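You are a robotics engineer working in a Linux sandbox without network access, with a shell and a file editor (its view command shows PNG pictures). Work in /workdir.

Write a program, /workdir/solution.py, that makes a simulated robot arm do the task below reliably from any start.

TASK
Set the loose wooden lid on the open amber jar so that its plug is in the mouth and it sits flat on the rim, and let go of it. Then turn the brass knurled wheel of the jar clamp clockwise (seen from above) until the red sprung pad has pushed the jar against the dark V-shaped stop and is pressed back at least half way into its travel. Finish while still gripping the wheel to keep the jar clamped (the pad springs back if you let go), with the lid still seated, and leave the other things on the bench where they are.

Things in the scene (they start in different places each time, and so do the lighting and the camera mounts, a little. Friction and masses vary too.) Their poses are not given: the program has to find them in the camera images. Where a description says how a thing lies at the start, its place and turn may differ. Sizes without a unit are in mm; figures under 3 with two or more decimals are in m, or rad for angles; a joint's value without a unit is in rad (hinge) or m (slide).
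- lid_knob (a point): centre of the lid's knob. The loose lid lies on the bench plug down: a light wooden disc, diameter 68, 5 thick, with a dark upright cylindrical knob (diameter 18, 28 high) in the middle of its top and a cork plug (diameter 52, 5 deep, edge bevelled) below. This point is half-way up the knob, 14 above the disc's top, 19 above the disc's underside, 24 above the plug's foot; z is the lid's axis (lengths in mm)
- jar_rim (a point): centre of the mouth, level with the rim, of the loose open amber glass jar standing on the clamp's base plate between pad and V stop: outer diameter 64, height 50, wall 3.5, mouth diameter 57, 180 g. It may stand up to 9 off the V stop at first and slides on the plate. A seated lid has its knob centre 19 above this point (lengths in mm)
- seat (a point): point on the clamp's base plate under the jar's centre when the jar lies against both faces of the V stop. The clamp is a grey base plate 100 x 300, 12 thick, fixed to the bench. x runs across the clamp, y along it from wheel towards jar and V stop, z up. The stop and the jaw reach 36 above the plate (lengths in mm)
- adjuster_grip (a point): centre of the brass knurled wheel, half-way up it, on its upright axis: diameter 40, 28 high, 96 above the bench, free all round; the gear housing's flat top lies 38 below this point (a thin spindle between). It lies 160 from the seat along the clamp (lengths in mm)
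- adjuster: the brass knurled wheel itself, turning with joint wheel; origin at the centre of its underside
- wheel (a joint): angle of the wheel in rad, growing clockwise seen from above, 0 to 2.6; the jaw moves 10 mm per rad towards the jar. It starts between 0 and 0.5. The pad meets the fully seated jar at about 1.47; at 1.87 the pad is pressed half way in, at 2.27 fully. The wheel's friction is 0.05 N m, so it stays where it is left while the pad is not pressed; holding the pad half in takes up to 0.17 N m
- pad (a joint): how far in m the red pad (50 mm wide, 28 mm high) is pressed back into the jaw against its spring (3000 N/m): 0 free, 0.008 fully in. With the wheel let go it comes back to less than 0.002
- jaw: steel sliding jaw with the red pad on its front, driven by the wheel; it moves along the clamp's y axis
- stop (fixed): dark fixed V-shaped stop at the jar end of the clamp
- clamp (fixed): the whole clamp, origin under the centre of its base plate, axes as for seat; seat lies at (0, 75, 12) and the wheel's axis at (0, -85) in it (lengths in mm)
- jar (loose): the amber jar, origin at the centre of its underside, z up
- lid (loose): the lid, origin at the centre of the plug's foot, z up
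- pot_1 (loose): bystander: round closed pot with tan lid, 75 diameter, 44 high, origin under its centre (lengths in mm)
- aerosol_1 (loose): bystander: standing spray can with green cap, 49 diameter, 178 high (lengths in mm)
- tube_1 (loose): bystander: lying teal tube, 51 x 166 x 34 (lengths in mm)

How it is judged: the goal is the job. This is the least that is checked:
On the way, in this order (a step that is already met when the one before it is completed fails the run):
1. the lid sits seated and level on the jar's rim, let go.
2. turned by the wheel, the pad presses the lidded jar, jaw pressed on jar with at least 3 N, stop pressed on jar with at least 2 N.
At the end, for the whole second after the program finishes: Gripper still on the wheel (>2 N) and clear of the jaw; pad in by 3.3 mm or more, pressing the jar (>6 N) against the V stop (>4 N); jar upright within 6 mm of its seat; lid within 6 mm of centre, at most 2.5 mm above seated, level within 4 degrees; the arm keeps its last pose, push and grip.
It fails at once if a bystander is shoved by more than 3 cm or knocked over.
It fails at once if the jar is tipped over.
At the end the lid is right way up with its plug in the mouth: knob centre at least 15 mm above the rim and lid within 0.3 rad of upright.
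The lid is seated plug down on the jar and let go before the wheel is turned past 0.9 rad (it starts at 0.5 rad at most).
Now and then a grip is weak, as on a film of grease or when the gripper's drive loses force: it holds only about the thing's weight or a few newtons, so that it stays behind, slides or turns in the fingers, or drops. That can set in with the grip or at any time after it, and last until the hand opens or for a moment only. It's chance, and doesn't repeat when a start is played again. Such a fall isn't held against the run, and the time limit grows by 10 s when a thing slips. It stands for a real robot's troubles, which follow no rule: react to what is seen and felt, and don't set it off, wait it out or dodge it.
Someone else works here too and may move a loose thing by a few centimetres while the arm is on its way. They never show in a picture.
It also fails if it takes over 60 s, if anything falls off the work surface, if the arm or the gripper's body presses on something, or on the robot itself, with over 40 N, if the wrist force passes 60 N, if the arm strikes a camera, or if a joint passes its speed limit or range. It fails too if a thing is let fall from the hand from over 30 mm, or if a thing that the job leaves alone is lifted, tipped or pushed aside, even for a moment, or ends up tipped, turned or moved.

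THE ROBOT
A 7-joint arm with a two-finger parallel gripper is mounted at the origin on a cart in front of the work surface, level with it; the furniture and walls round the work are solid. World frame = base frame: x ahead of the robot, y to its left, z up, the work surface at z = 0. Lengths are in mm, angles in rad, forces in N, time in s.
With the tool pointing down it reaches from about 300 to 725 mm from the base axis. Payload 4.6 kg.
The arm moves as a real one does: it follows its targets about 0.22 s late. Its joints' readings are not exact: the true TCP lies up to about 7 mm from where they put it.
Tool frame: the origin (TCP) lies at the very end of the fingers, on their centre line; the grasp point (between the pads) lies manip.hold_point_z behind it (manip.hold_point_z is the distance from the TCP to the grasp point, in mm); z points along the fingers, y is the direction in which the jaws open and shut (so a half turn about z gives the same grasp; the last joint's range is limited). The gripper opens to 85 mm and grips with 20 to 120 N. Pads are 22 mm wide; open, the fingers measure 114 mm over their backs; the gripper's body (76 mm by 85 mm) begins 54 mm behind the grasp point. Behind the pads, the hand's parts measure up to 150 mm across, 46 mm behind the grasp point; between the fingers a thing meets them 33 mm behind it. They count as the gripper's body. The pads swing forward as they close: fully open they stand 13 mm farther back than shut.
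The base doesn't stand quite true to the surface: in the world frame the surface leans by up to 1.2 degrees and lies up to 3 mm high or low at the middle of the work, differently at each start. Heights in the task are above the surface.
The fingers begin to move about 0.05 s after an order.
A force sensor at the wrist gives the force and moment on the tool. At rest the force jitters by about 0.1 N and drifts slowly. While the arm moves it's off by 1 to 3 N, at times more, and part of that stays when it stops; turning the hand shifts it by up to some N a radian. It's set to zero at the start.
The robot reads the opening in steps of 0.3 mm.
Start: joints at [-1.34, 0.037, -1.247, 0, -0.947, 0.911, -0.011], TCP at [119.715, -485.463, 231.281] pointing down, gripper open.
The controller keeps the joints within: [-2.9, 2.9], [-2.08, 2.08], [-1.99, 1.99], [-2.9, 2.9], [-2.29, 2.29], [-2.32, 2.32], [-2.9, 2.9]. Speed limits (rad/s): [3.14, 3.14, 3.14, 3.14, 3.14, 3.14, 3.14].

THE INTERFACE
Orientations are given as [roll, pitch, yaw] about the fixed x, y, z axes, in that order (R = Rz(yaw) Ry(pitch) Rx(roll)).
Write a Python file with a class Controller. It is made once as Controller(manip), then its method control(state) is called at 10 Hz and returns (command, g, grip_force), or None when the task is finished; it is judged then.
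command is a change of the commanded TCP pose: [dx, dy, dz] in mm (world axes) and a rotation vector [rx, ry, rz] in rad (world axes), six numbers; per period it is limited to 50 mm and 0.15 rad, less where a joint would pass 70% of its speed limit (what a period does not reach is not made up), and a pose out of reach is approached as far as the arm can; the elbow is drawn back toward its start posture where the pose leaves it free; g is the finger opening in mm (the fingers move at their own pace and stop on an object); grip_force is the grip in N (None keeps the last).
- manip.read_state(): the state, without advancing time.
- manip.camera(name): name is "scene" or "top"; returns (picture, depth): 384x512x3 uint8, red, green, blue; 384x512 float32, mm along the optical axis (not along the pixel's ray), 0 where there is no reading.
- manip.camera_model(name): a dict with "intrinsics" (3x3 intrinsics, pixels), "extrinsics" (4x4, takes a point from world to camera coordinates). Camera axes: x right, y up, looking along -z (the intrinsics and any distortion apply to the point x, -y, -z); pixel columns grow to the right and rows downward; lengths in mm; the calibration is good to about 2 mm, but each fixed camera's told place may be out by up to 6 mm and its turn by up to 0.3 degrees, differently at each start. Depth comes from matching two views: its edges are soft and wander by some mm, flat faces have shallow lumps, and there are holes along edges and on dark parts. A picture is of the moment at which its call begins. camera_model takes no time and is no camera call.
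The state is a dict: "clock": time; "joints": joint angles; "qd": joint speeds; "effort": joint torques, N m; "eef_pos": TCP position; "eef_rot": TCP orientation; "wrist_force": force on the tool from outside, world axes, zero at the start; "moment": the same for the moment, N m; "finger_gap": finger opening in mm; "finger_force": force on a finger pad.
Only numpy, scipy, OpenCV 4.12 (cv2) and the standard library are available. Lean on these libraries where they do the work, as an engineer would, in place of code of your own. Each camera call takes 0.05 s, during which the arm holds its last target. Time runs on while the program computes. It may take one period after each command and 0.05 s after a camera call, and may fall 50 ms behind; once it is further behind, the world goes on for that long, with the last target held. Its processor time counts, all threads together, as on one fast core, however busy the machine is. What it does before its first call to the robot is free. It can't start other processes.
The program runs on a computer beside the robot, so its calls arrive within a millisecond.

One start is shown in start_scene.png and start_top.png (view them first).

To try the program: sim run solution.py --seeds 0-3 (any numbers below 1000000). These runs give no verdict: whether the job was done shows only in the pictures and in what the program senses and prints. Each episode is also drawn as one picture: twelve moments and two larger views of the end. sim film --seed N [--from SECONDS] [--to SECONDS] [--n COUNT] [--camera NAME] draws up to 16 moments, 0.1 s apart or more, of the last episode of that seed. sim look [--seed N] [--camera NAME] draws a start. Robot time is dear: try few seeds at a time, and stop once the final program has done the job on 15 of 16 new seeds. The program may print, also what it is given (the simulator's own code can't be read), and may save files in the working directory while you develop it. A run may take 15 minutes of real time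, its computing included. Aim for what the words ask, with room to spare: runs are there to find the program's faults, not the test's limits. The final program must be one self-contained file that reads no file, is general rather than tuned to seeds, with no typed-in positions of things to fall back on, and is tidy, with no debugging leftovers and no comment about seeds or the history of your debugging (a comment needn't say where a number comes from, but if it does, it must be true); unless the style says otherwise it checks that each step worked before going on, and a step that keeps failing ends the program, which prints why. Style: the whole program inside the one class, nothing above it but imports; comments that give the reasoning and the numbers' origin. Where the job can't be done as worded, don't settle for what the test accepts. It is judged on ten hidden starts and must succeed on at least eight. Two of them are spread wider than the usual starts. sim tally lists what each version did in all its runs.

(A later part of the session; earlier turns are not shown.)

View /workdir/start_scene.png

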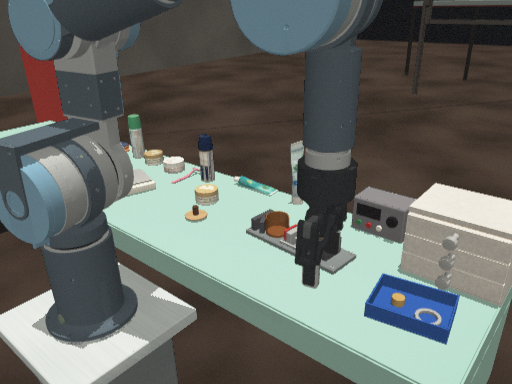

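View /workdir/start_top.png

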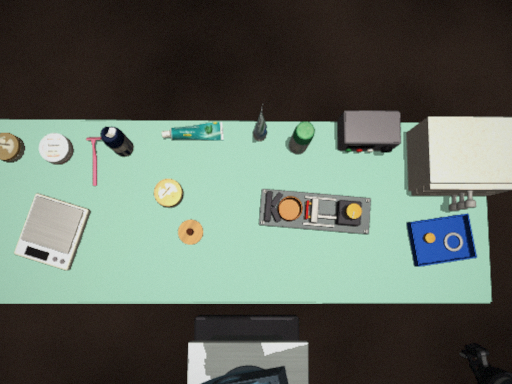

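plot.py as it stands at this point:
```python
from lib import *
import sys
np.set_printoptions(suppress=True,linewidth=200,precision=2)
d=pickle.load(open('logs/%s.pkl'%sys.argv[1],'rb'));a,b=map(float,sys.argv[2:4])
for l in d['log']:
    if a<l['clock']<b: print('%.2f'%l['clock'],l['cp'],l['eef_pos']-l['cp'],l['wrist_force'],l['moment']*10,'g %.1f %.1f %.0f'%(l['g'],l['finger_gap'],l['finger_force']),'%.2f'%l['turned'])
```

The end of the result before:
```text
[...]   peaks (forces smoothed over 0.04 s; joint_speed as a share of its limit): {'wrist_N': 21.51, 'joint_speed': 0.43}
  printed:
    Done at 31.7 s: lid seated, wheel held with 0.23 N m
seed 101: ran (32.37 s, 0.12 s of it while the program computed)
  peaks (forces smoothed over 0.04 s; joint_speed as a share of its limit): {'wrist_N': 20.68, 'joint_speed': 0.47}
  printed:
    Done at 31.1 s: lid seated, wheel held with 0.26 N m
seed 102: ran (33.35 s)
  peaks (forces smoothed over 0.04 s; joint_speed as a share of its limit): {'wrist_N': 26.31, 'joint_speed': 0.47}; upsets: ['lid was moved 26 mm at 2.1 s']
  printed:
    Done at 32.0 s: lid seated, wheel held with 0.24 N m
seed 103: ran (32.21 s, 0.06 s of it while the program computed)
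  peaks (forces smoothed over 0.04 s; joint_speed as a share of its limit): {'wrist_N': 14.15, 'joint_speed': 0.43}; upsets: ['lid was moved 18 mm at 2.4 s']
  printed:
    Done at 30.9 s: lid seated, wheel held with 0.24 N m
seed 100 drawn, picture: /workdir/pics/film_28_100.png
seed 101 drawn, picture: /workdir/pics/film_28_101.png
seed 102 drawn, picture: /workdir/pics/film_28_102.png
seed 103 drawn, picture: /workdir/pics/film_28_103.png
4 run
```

```bash
cd /workdir; cat > ends.py <<'E'
import cv2,sys,glob,numpy as np
t=[]
for s in sys.argv[1:]:
    f=sorted(glob.glob('pics/film_*_%s.png'%s),key=lambda x:int(x.split('_')[1]))[-1];im=cv2.imread(f)[675:]
    a=cv2.resize(im[110:330,130:460],None,fx=1.2,fy=1.2,interpolation=cv2.INTER_CUBIC);b=cv2.resize(im[180:312,830:1028],None,fx=2,fy=2,interpolation=cv2.INTER_CUBIC)
    c=np.hstack([a,b]);cv2.putText(c,s,(3,18),0,.7,(0,0,255),2);t.append(c)
if len(t)%2:t.append(t[0]*0)
cv2.imwrite('a.png',np.vstack([np.hstack(t[i:i+2]) for i in range(0,len(t),2)]))
E
python3 ends.py 100 101 102 103
```

View /workdir/a.png

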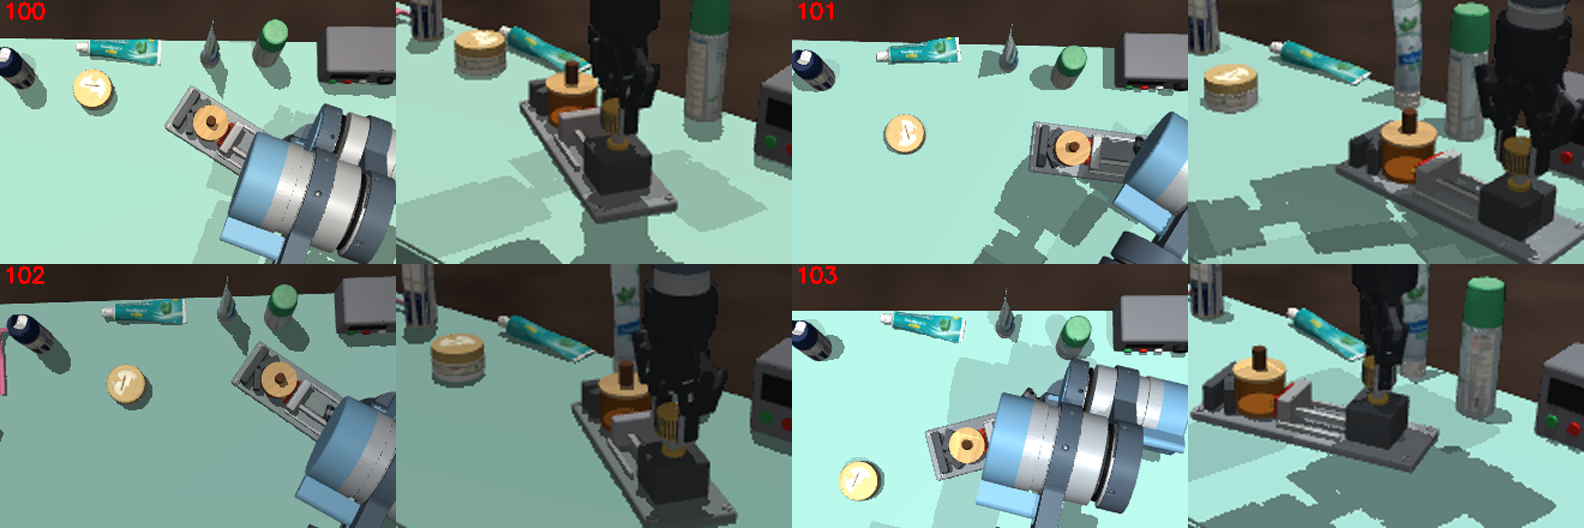

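```bash
cd /workdir; sim run solution.py --seeds 104-109 | grep -v drawn; python3 ends.py 104 105 106 107 108 109
```

View /workdir/a.png

```text
seed 104: ran (39.55 s)
  peaks (forces smoothed over 0.04 s; joint_speed as a share of its limit): {'wrist_N': 21.23, 'joint_speed': 0.43}
  printed:
    31.1 s: the hand ran into something
    Done at 38.2 s: lid seated, wheel held with 0.24 N m
seed 105: ran (40.64 s, 0.09 s of it while the program computed)
  peaks (forces smoothed over 0.04 s; joint_speed as a share of its limit): {'wrist_N': 13.14, 'joint_speed': 0.63}; upsets: ['lid was moved 29 mm at 3.1 s']
  printed:
    10.2 s: the lid is not in the fingers
    Done at 39.3 s: lid seated, wheel held with 0.23 N m
seed 106: ran (32.15 s)
  peaks (forces smoothed over 0.04 s; joint_speed as a share of its limit): {'wrist_N': 14.69, 'joint_speed': 0.43}
  printed:
    Done at 30.9 s: lid seated, wheel held with 0.24 N m
seed 107: ran (32.0 s, 0.05 s of it while the program computed)
  peaks (forces smoothed over 0.04 s; joint_speed as a share of its limit): {'wrist_N': 25.11, 'joint_speed': 0.43}
  printed:
    Done at 30.7 s: lid seated, wheel held with 0.24 N m
seed 108: ran (32.2 s, 0.05 s of it while the program computed)
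  peaks (forces smoothed over 0.04 s; joint_speed as a share of its limit): {'wrist_N': 15.44, 'joint_speed': 0.59}; upsets: ['lid was moved 27 mm at 2.3 s']
  printed:
    Done at 30.9 s: lid seated, wheel held with 0.24 N m
seed 109: ran (32.05 s)
  peaks (forces smoothed over 0.04 s; joint_speed as a share of its limit): {'wrist_N': 11.83, 'joint_speed': 0.43}
  printed:
    Done at 30.8 s: lid seated, wheel held with 0.23 N m
6 run
```

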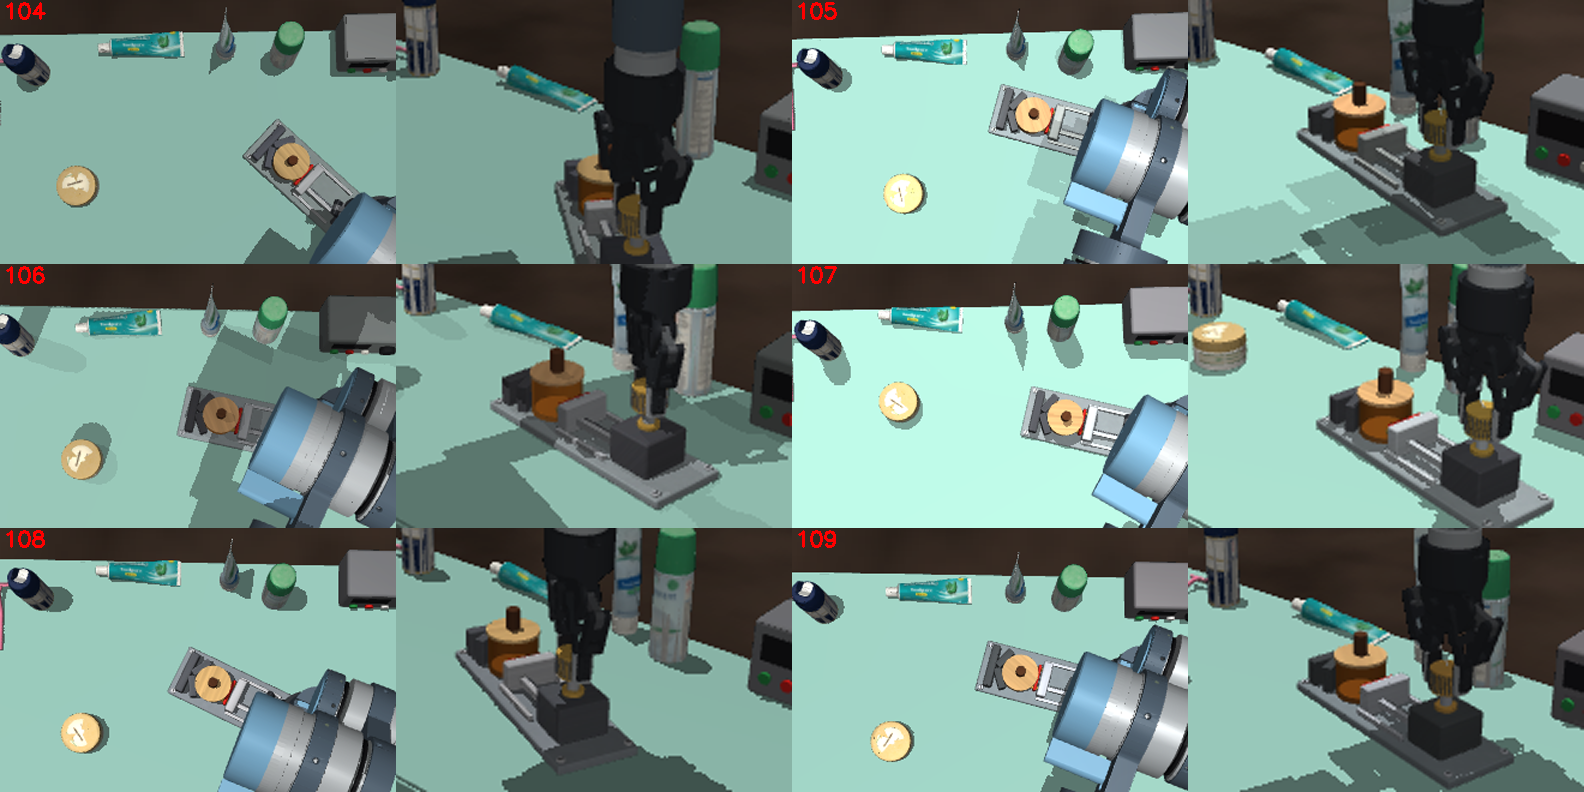

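```bash
cd /workdir; cat solution.py dbg.py > dev.py; sim run dev.py --seeds 104 | grep -v drawn; ls -t logs | head -1
```

View /workdir/pics/film_29_104.png

```text
seed 104: ran (39.65 s)
  peaks (forces smoothed over 0.04 s; joint_speed as a share of its limit): {'wrist_N': 21.23, 'joint_speed': 0.43}
  printed:
      0.0 survey 372_263 [ 479.4 -149.4] [562.3 204.6  10. ] lean 0.42
      4.5 fingers [-14.9  -3.3   0. ] [562.3 204.6  10. ]
      8.1 touch -0.6 peak 11
      10.9 held [86.  98.2] off [-14.9   3.    0.6] inhand 4.2
      14.8 touch -2.2 peak 11
      14.8 held [12.2  2. ] off [-14.9   5.3   0.6] inhand 2.6
      17.2 touch 0.3 peak 10
      18.6 released [ 0.1 -0.1]
      23.6 wheel grip [-0.3 -1.2  0.4] gap 39.5 yaw0 1.53 peak 11
      23.6 sweep 2.6 room [57.7 53.7 50.4 51.3 50.7 55.2]
    31.1 s: the hand ran into something
      34.5 wheel grip [-4.3  0.2  0.6] gap 38.4 yaw0 1.53 peak 13
    Done at 38.2 s: lid seated, wheel held with 0.24 N m
      weak-drive periods 0
      turned 1.91 qmin [-1.34, -0.484, -1.975, -0.394, -1.107, 0.002, -2.162] qmax [0.63, 0.09, -1.25, 0.23, -0.72, 0.91, 0.8]
1 run
372_263.pkl
```

```text
The path /workdir/pics/film_29_104.png does not exist. Please provide a valid path.
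```

```bash
cd /workdir; python3 plot.py 372_263 25.3 35
```

```text
25.35 [ 387.46 -269.69   83.94] [-0.42  0.23  0.01] [-2.81  3.69  0.7 ] [ 4.83  1.64 -0.92] g 52.0 52.1 1 0.56
25.45 [ 387.46 -269.69   83.94] [-0.58  0.36 -0.06] [-3.26  4.99  0.36] [ 5.49  2.86 -1.  ] g 52.0 52.1 1 0.44
25.55 [ 387.46 -269.69   83.94] [-0.67  0.42 -0.09] [-3.71  4.08 -0.15] [ 5.67  3.77 -0.96] g 52.0 52.1 2 0.32
25.65 [ 387.46 -269.69   83.94] [-0.72  0.45 -0.12] [-5.07  3.76  0.02] [ 5.4   4.24 -0.87] g 52.0 52.1 2 0.23
25.75 [ 387.46 -269.69   83.94] [-0.73  0.46 -0.12] [-4.67  3.76  0.07] [ 5.04  4.5  -0.9 ] g 52.0 52.1 2 0.14
25.85 [ 387.46 -269.69   83.94] [-0.73  0.44 -0.12] [-4.57  3.33  0.63] [ 4.8   4.6  -0.96] g 52.0 52.1 1 0.08
25.95 [ 387.46 -269.69   83.94] [-0.67  0.41 -0.1 ] [-5.67  4.02  0.  ] [ 5.15  6.52 -0.87] g 52.0 52.1 2 0.04
26.05 [ 387.46 -269.69   83.94] [-0.65  0.39 -0.1 ] [-6.39  3.22 -0.09] [ 4.93  7.88 -0.8 ] g 52.0 52.1 2 0.02
26.15 [ 387.46 -269.69   83.94] [-1.22  0.53  0.01] [-12.29   0.95   7.09] [ 1.2  19.69  0.24] g 50.5 50.7 5 0.01
26.25 [ 384.53 -269.59   83.98] [1.65 0.4  0.02] [-9.97  3.4   5.22] [ 5.1  15.84 -0.61] g 50.5 50.7 4 0.00
26.35 [ 381.6  -269.48   84.03] [ 4.3  -0.03  0.1 ] [-2.03  1.42 -0.3 ] [ 0.87  0.73 -0.39] g 50.5 50.5 0 0.00
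26.45 [ 381.6  -269.48   84.03] [ 3.43 -0.67  0.39] [-1.79  1.    0.01] [-0.09 -0.08 -0.21] g 50.5 50.5 0 0.00
26.55 [ 381.6  -269.48   84.03] [ 1.58 -0.38  0.35] [-1.99  0.76  0.03] [ 0.07 -0.19 -0.12] g 50.5 50.5 0 -0.00
26.65 [ 381.6  -269.48   84.03] [ 0.74 -0.27  0.28] [-1.74  0.49  0.22] [-0.09 -0.13 -0.18] g 50.5 50.5 0 0.00
26.75 [ 381.66 -269.51   84.03] [ 0.34 -0.18  0.24] [-1.79  0.65  0.18] [-0.03 -0.13 -0.18] g 49.0 49.1 0 0.00
26.85 [ 384.19 -269.61   83.99] [-2.32 -0.06  0.26] [-1.83  0.57 -0.03] [ 0.01 -0.12 -0.28] g 49.0 49.1 0 -0.00
26.95 [ 386.72 -269.7    83.96] [-4.75  0.09 -0.06] [-2.08  0.57 -0.04] [-0.07  0.09 -0.22] g 49.0 49.1 0 -0.00
27.05 [ 386.72 -269.7    83.96] [-3.05 -0.08 -0.12] [-2.26  0.83 -0.16] [-0.   -0.08 -0.16] g 49.0 49.1 0 -0.00
27.15 [ 386.72 -269.7    83.96] [-1.46 -0.22 -0.01] [-4.71  0.28 -0.03] [-0.7   4.83  0.03] g 49.0 49.1 2 0.00
27.25 [ 386.72 -269.7    83.96] [-1.37  0.03 -0.07] [-8.89 -1.71  2.07] [-3.93 12.28  0.89] g 49.0 49.1 3 0.00
27.35 [ 386.72 -269.7    83.96] [-1.36  0.03 -0.09] [-9.64 -1.62  2.91] [-3.52 14.18  0.78] g 49.0 49.1 4 0.00
27.45 [ 386.72 -269.7    83.96] [-1.35  0.04 -0.1 ] [-10.23  -1.5    3.14] [-3.62 15.15  0.89] g 49.0 49.1 4 0.00
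27.55 [ 386.72 -269.7    83.96] [-1.35  0.04 -0.11] [-10.36  -1.42   3.13] [-3.39 15.41  0.76] g 49.0 49.1 4 0.00
27.65 [ 386.72 -269.7    83.96] [-1.35  0.03 -0.1 ] [-10.46  -1.47   2.77] [-3.41 15.6   0.95] g 49.0 49.1 4 0.00
27.75 [ 386.72 -269.7    83.96] [-1.35  0.04 -0.09] [-10.28  -1.37   2.51] [-3.35 15.48  0.83] g 49.0 49.1 4 0.00
27.85 [ 386.72 -269.7    83.96] [-1.34  0.03 -0.08] [-10.62  -1.32   2.12] [-3.29 15.67  0.77] g 49.0 49.1 4 0.00
27.95 [ 385.32 -269.72   83.9 ] [-0.56  0.2   0.02] [-14.87  -0.6   11.16] [-1.63 25.12  0.85] g 47.5 47.8 6 0.00
28.05 [ 383.12 -269.64   83.93] [ 1.6   0.07 -0.  ] [-14.38   1.51  10.69] [ 1.73 24.64  0.24] g 47.5 47.5 6 0.00
28.15 [ 380.93 -269.56   83.96] [3.7  0.01 0.16] [-9.59  0.29  0.95] [-0.42 13.46  0.24] g 47.5 47.5 4 0.00
28.25 [ 380.93 -269.56   83.96] [ 3.49 -0.24  0.32] [-2.92  1.54 -0.41] [ 1.39  1.4  -0.52] g 47.5 47.5 1 0.00
28.35 [ 380.93 -269.56   83.96] [ 3.   -0.45  0.57] [-1.6   0.43 -0.06] [ 0.12 -0.11 -0.2 ] g 47.5 47.5 0 0.00
28.45 [ 380.93 -269.56   83.96] [ 2.17 -0.31  0.48] [-1.77  0.96  0.06] [ 0.01 -0.1  -0.12] g 47.5 47.5 0 -0.00
28.55 [ 380.93 -269.56   83.96] [ 1.78 -0.26  0.4 ] [-1.58  0.94 -0.15] [ 0.04 -0.13 -0.23] g 47.5 47.5 0 -0.00
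28.65 [ 380.93 -269.56   83.96] [ 1.58 -0.24  0.35] [-1.66  0.59 -0.07] [ 0.02 -0.1  -0.21] g 47.5 47.5 0 -0.00
28.75 [ 380.93 -269.56   83.96] [ 1.47 -0.22  0.31] [-1.72  0.76 -0.06] [-0.11 -0.24 -0.21] g 47.5 47.5 0 -0.00
28.85 [ 380.93 -269.56   83.96] [ 1.41 -0.21  0.29] [-1.86  0.89  0.12] [-0.1  -0.05 -0.26] g 47.5 47.5 0 0.00
28.95 [ 380.93 -269.56   83.96] [ 1.37 -0.2   0.27] [-1.91  0.72 -0.06] [-0.07 -0.1  -0.14] g 47.5 47.5 0 0.00
29.05 [ 380.93 -269.56   83.96] [ 1.35 -0.19  0.27] [-1.79  0.66 -0.07] [-0.01 -0.11 -0.3 ] g 47.5 47.5 0 0.00
29.15 [ 382.33 -269.78   84.23] [-0.08  0.05 -0.02] [-1.84  0.62 -0.04] [ 0.05 -0.21 -0.1 ] g 46.0 45.9 0 0.00
29.25 [ 384.06 -269.85   84.21] [-1.81  0.11  0.01] [-1.6   0.78  0.15] [ 0.02 -0.2  -0.19] g 46.0 45.9 0 0.00
29.35 [ 385.79 -269.91   84.18] [-3.54  0.2  -0.26] [-1.91  0.74 -0.04] [-0.04  0.04 -0.17] g 46.0 45.9 0 0.00
29.45 [ 385.79 -269.91   84.18] [-2.37  0.02 -0.31] [-1.88  0.55 -0.36] [-0.05 -0.25 -0.21] g 46.0 45.9 0 0.00
29.55 [ 385.79 -269.91   84.18] [-1.93  0.2  -0.35] [-9.98 -1.85  2.36] [-4.16 14.62  0.89] g 46.0 45.9 4 0.00
29.65 [ 385.79 -269.91   84.18] [-1.9   0.37 -0.39] [-12.19  -1.57   3.85] [-3.79 18.66  1.05] g 46.0 45.9 5 0.00
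29.75 [ 385.79 -269.91   84.18] [-1.89  0.42 -0.41] [-13.04  -1.39   4.68] [-3.53 20.19  0.98] g 46.0 45.9 6 0.00
29.85 [ 385.79 -269.91   84.18] [-1.88  0.44 -0.41] [-13.46  -1.47   4.64] [-3.45 20.97  1.02] g 46.0 45.9 6 0.00
29.95 [ 385.79 -269.91   84.18] [-1.87  0.44 -0.41] [-13.46  -1.39   4.93] [-3.46 21.19  1.02] g 46.0 45.9 6 0.00
30.05 [ 385.79 -269.91   84.18] [-1.88  0.45 -0.41] [-13.72  -1.48   5.27] [-3.55 21.27  0.94] g 46.0 45.9 6 0.00
30.15 [ 385.79 -269.91   84.18] [-1.87  0.45 -0.41] [-13.48  -1.19   4.88] [-3.53 21.27  1.07] g 46.0 45.9 6 0.00
30.25 [ 385.79 -269.91   84.18] [-1.87  0.45 -0.41] [-13.56  -1.45   4.63] [-3.32 21.27  0.85] g 46.0 45.9 6 0.00
30.35 [ 383.83 -269.52   83.83] [-0.5   0.21  0.01] [-18.27  -0.19  12.21] [-1.26 31.04  0.94] g 44.5 44.9 8 0.00
30.45 [ 382.36 -269.47   83.85] [0.92 0.11 0.  ] [-17.64   1.39  11.93] [ 1.74 30.56  0.55] g 44.5 44.6 8 0.00
30.55 [ 380.9  -269.41   83.88] [2.37 0.08 0.12] [-15.64   0.68   3.64] [ 0.07 25.19  0.71] g 44.5 44.6 7 0.00
30.65 [ 380.9  -269.41   83.88] [ 2.19 -0.01  0.19] [-8.76  3.13  0.62] [ 4.07 11.82 -0.48] g 44.5 44.6 3 0.00
30.75 [ 380.9  -269.41   83.88] [ 2.13 -0.    0.27] [-5.92  2.28 -1.3 ] [ 2.64  6.62 -0.35] g 44.5 44.6 2 0.00
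30.85 [ 383.03 -269.42   85.15] [-0.   -0.02 -0.95] [-5.53  2.75 -2.52] [ 3.47  5.39 -0.49] g 44.5 44.6 2 0.00
30.95 [ 383.03 -269.42   85.15] [ 0.06 -0.05 -0.89] [-6.83  3.47 -4.54] [ 4.89  7.56 -0.74] g 44.5 44.6 3 -0.00
31.05 [ 383.03 -269.42   85.15] [ 0.11 -0.06 -0.83] [-9.38  2.51 -6.78] [ 2.91 10.67 -0.34] g 44.5 44.6 4 -0.00
31.15 [ 383.03 -269.42   85.15] [ 0.13 -0.04 -0.78] [-9.94  1.3  -8.31] [ 0.8  11.68  0.07] g 44.5 44.6 4 0.00
31.25 [ 383.03 -269.42   85.15] [ 0.77 -0.32 -0.28] [-2.22  0.76 -0.14] [ 0.01 -0.02 -0.2 ] g 52.0 50.5 0 0.00
31.35 [ 383.03 -269.42   85.15] [ 1.71 -0.71  0.4 ] [-1.98  0.75 -0.04] [-0.13 -0.13 -0.07] g 52.0 52.1 0 0.00
31.45 [ 383.03 -269.42   85.15] [ 1.9  -0.67  0.53] [-2.04  0.64  0.03] [ 0.05 -0.16 -0.12] g 52.0 52.1 0 0.00
31.55 [ 383.03 -269.42   85.15] [ 2.   -0.62  0.54] [-1.82  0.71 -0.04] [-0.14 -0.07 -0.27] g 52.0 52.1 0 0.00
31.65 [ 383.03 -269.42   85.15] [ 2.07 -0.54  0.72] [-1.84  0.6   0.19] [-0.05 -0.05 -0.23] g 52.0 52.1 0 0.00
31.75 [ 383.03 -269.42   85.15] [ 2.24 -0.56  0.72] [-1.59  0.57 -0.07] [ 0.03 -0.03 -0.19] g 52.0 52.1 0 -0.00
31.85 [ 383.03 -269.42   85.15] [ 2.19 -0.47  0.6 ] [-1.86  0.65 -0.28] [ 0.02 -0.08 -0.31] g 52.0 52.1 0 -0.00
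31.95 [ 383.03 -269.42   85.15] [ 2.14 -0.43  0.52] [-1.96  0.72 -0.05] [-0.01 -0.14 -0.18] g 52.0 52.1 0 -0.00
32.05 [ 383.03 -269.42   85.15] [ 2.11 -0.4   0.48] [-1.8   0.71  0.04] [-0.08 -0.12 -0.23] g 52.0 52.1 0 -0.00
32.15 [ 383.03 -269.42   85.15] [ 2.08 -0.38  0.45] [-2.21  0.61 -0.16] [-0.   -0.15 -0.35] g 52.0 52.1 0 -0.00
32.25 [ 383.03 -269.42   85.15] [ 2.07 -0.37  0.44] [-2.02  0.63 -0.22] [-0.08 -0.09 -0.28] g 52.0 52.1 0 -0.00
32.35 [ 383.03 -269.42   85.15] [ 2.04 -0.35  0.42] [-2.04  0.46  0.08] [-0.04 -0.1  -0.2 ] g 52.0 52.1 0 -0.00
32.45 [ 383.03 -269.42   85.15] [ 2.03 -0.34  0.42] [-1.74  0.63 -0.07] [-0.01 -0.04 -0.16] g 52.0 52.1 0 -0.00
32.55 [ 385.06 -269.76   85.57] [ 0.    0.   -0.01] [-2.06  0.67 -0.02] [ 0.   -0.26 -0.35] g 50.5 50.5 0 -0.00
32.65 [ 385.06 -269.76   85.57] [-0.03 -0.02 -0.01] [-1.84  0.61  0.15] [-0.1  -0.17 -0.28] g 49.0 49.1 0 -0.00
32.75 [ 385.06 -269.76   85.57] [-0.3  -0.08  0.01] [-9.17  2.25  8.26] [ 3.27 14.81 -0.29] g 47.5 47.5 4 -0.00
32.85 [ 382.93 -269.68   85.6 ] [ 1.66 -0.18 -0.04] [-4.35  0.86  2.56] [ 1.04  5.11 -0.28] g 47.5 47.5 1 -0.00
32.95 [ 380.8  -269.61   85.62] [ 3.62 -0.21 -0.02] [-1.57  0.65 -0.28] [-0.06 -0.22 -0.08] g 47.5 47.5 0 -0.00
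33.05 [ 380.8  -269.61   85.62] [ 2.23 -0.09  0.  ] [-1.84  0.39 -0.05] [ 0.03 -0.08 -0.09] g 47.5 47.5 0 -0.00
33.15 [ 380.8  -269.61   85.62] [ 0.89 -0.02 -0.02] [-1.79  0.48 -0.04] [ 0.1  -0.05 -0.17] g 47.5 47.5 0 -0.00
33.25 [ 380.8  -269.61   85.62] [ 0.31 -0.13 -0.  ] [-1.76  0.55 -0.06] [-0.09 -0.15 -0.14] g 46.0 45.9 0 -0.00
33.35 [ 380.8  -269.61   85.62] [ 0.01 -0.17 -0.01] [-1.79  0.77 -0.07] [-0.07 -0.13 -0.11] g 44.5 44.6 0 -0.00
33.45 [ 380.8  -269.61   85.62] [-0.12 -0.2  -0.02] [-1.74  0.58 -0.08] [-0.   -0.2  -0.15] g 43.0 43.0 0 -0.00
33.55 [ 380.8  -269.61   85.62] [-0.18 -0.22 -0.02] [-1.5   0.59 -0.01] [ 0.02 -0.21 -0.07] g 41.5 41.7 0 -0.00
33.65 [ 380.8  -269.61   85.62] [-0.06 -0.27  0.01] [1.16 1.65 1.36] [ 1.93 -6.21 -0.18] g 40.0 40.0 2 -0.00
33.75 [ 380.84 -269.6    85.64] [-0.01 -0.26  0.12] [-2.59  1.13  4.84] [ 1.27 -0.68  0.28] g 38.5 39.5 20 -0.00
33.85 [ 380.83 -269.59   85.7 ] [ 0.01 -0.28  0.06] [-2.46  1.29  4.66] [ 1.31 -0.33  0.32] g 37.0 39.5 20 -0.00
33.95 [ 380.82 -269.58   85.76] [ 0.01 -0.27 -0.  ] [-2.43  1.46  4.52] [ 1.3  -0.41  0.31] g 0.0 39.5 20 -0.00
34.05 [ 380.81 -269.57   85.82] [ 0.02 -0.29  0.01] [-2.96  1.43  6.34] [1.73 0.4  0.24] g 0.0 39.2 34 -0.00
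34.15 [ 380.79 -269.56   85.9 ] [ 0.04 -0.31 -0.03] [-3.05  1.42  6.91] [1.92 0.43 0.22] g 0.0 39.0 42 -0.00
34.25 [ 380.78 -269.55   85.98] [ 0.06 -0.31 -0.06] [-3.14  1.67  6.88] [1.94 0.65 0.3 ] g 0.0 38.7 53 -0.00
34.35 [ 380.76 -269.54   86.07] [ 0.08 -0.33 -0.1 ] [-3.13  1.6   7.16] [2.   0.65 0.3 ] g 0.0 38.4 62 -0.00
34.45 [ 380.74 -269.53   86.16] [ 0.09 -0.34 -0.18] [-2.88  1.12  5.14] [ 1.46 -0.11  0.44] g 0.0 38.4 62 -0.00
34.55 [ 380.74 -269.54   86.22] [ 0.08 -0.32 -0.23] [-1.16  0.34  3.5 ] [-0.63 -3.29  0.27] g 0.0 38.4 62 -0.00
34.65 [ 380.77 -269.56   86.27] [ 0.01 -0.27 -0.24] [ 1.79 -2.09 -1.93] [ -5.32 -10.73   0.48] g 0.0 38.4 61 -0.00
34.75 [ 380.83 -269.61   86.24] [-0.08 -0.2  -0.2 ] [ 2.8  -3.29 -3.87] [ -7.39 -14.23   0.36] g 0.0 38.4 61 0.01
34.85 [ 380.9  -269.68   86.19] [-0.19 -0.11 -0.17] [ 1.79 -3.64 -3.76] [ -8.46 -12.99   0.3 ] g 0.0 38.4 61 0.03
34.95 [ 380.96 -269.75   86.15] [-0.29 -0.02 -0.13] [ 0.24 -4.07 -2.96] [ -9.83 -10.62   0.53] g 0.0 38.4 61 0.07
```

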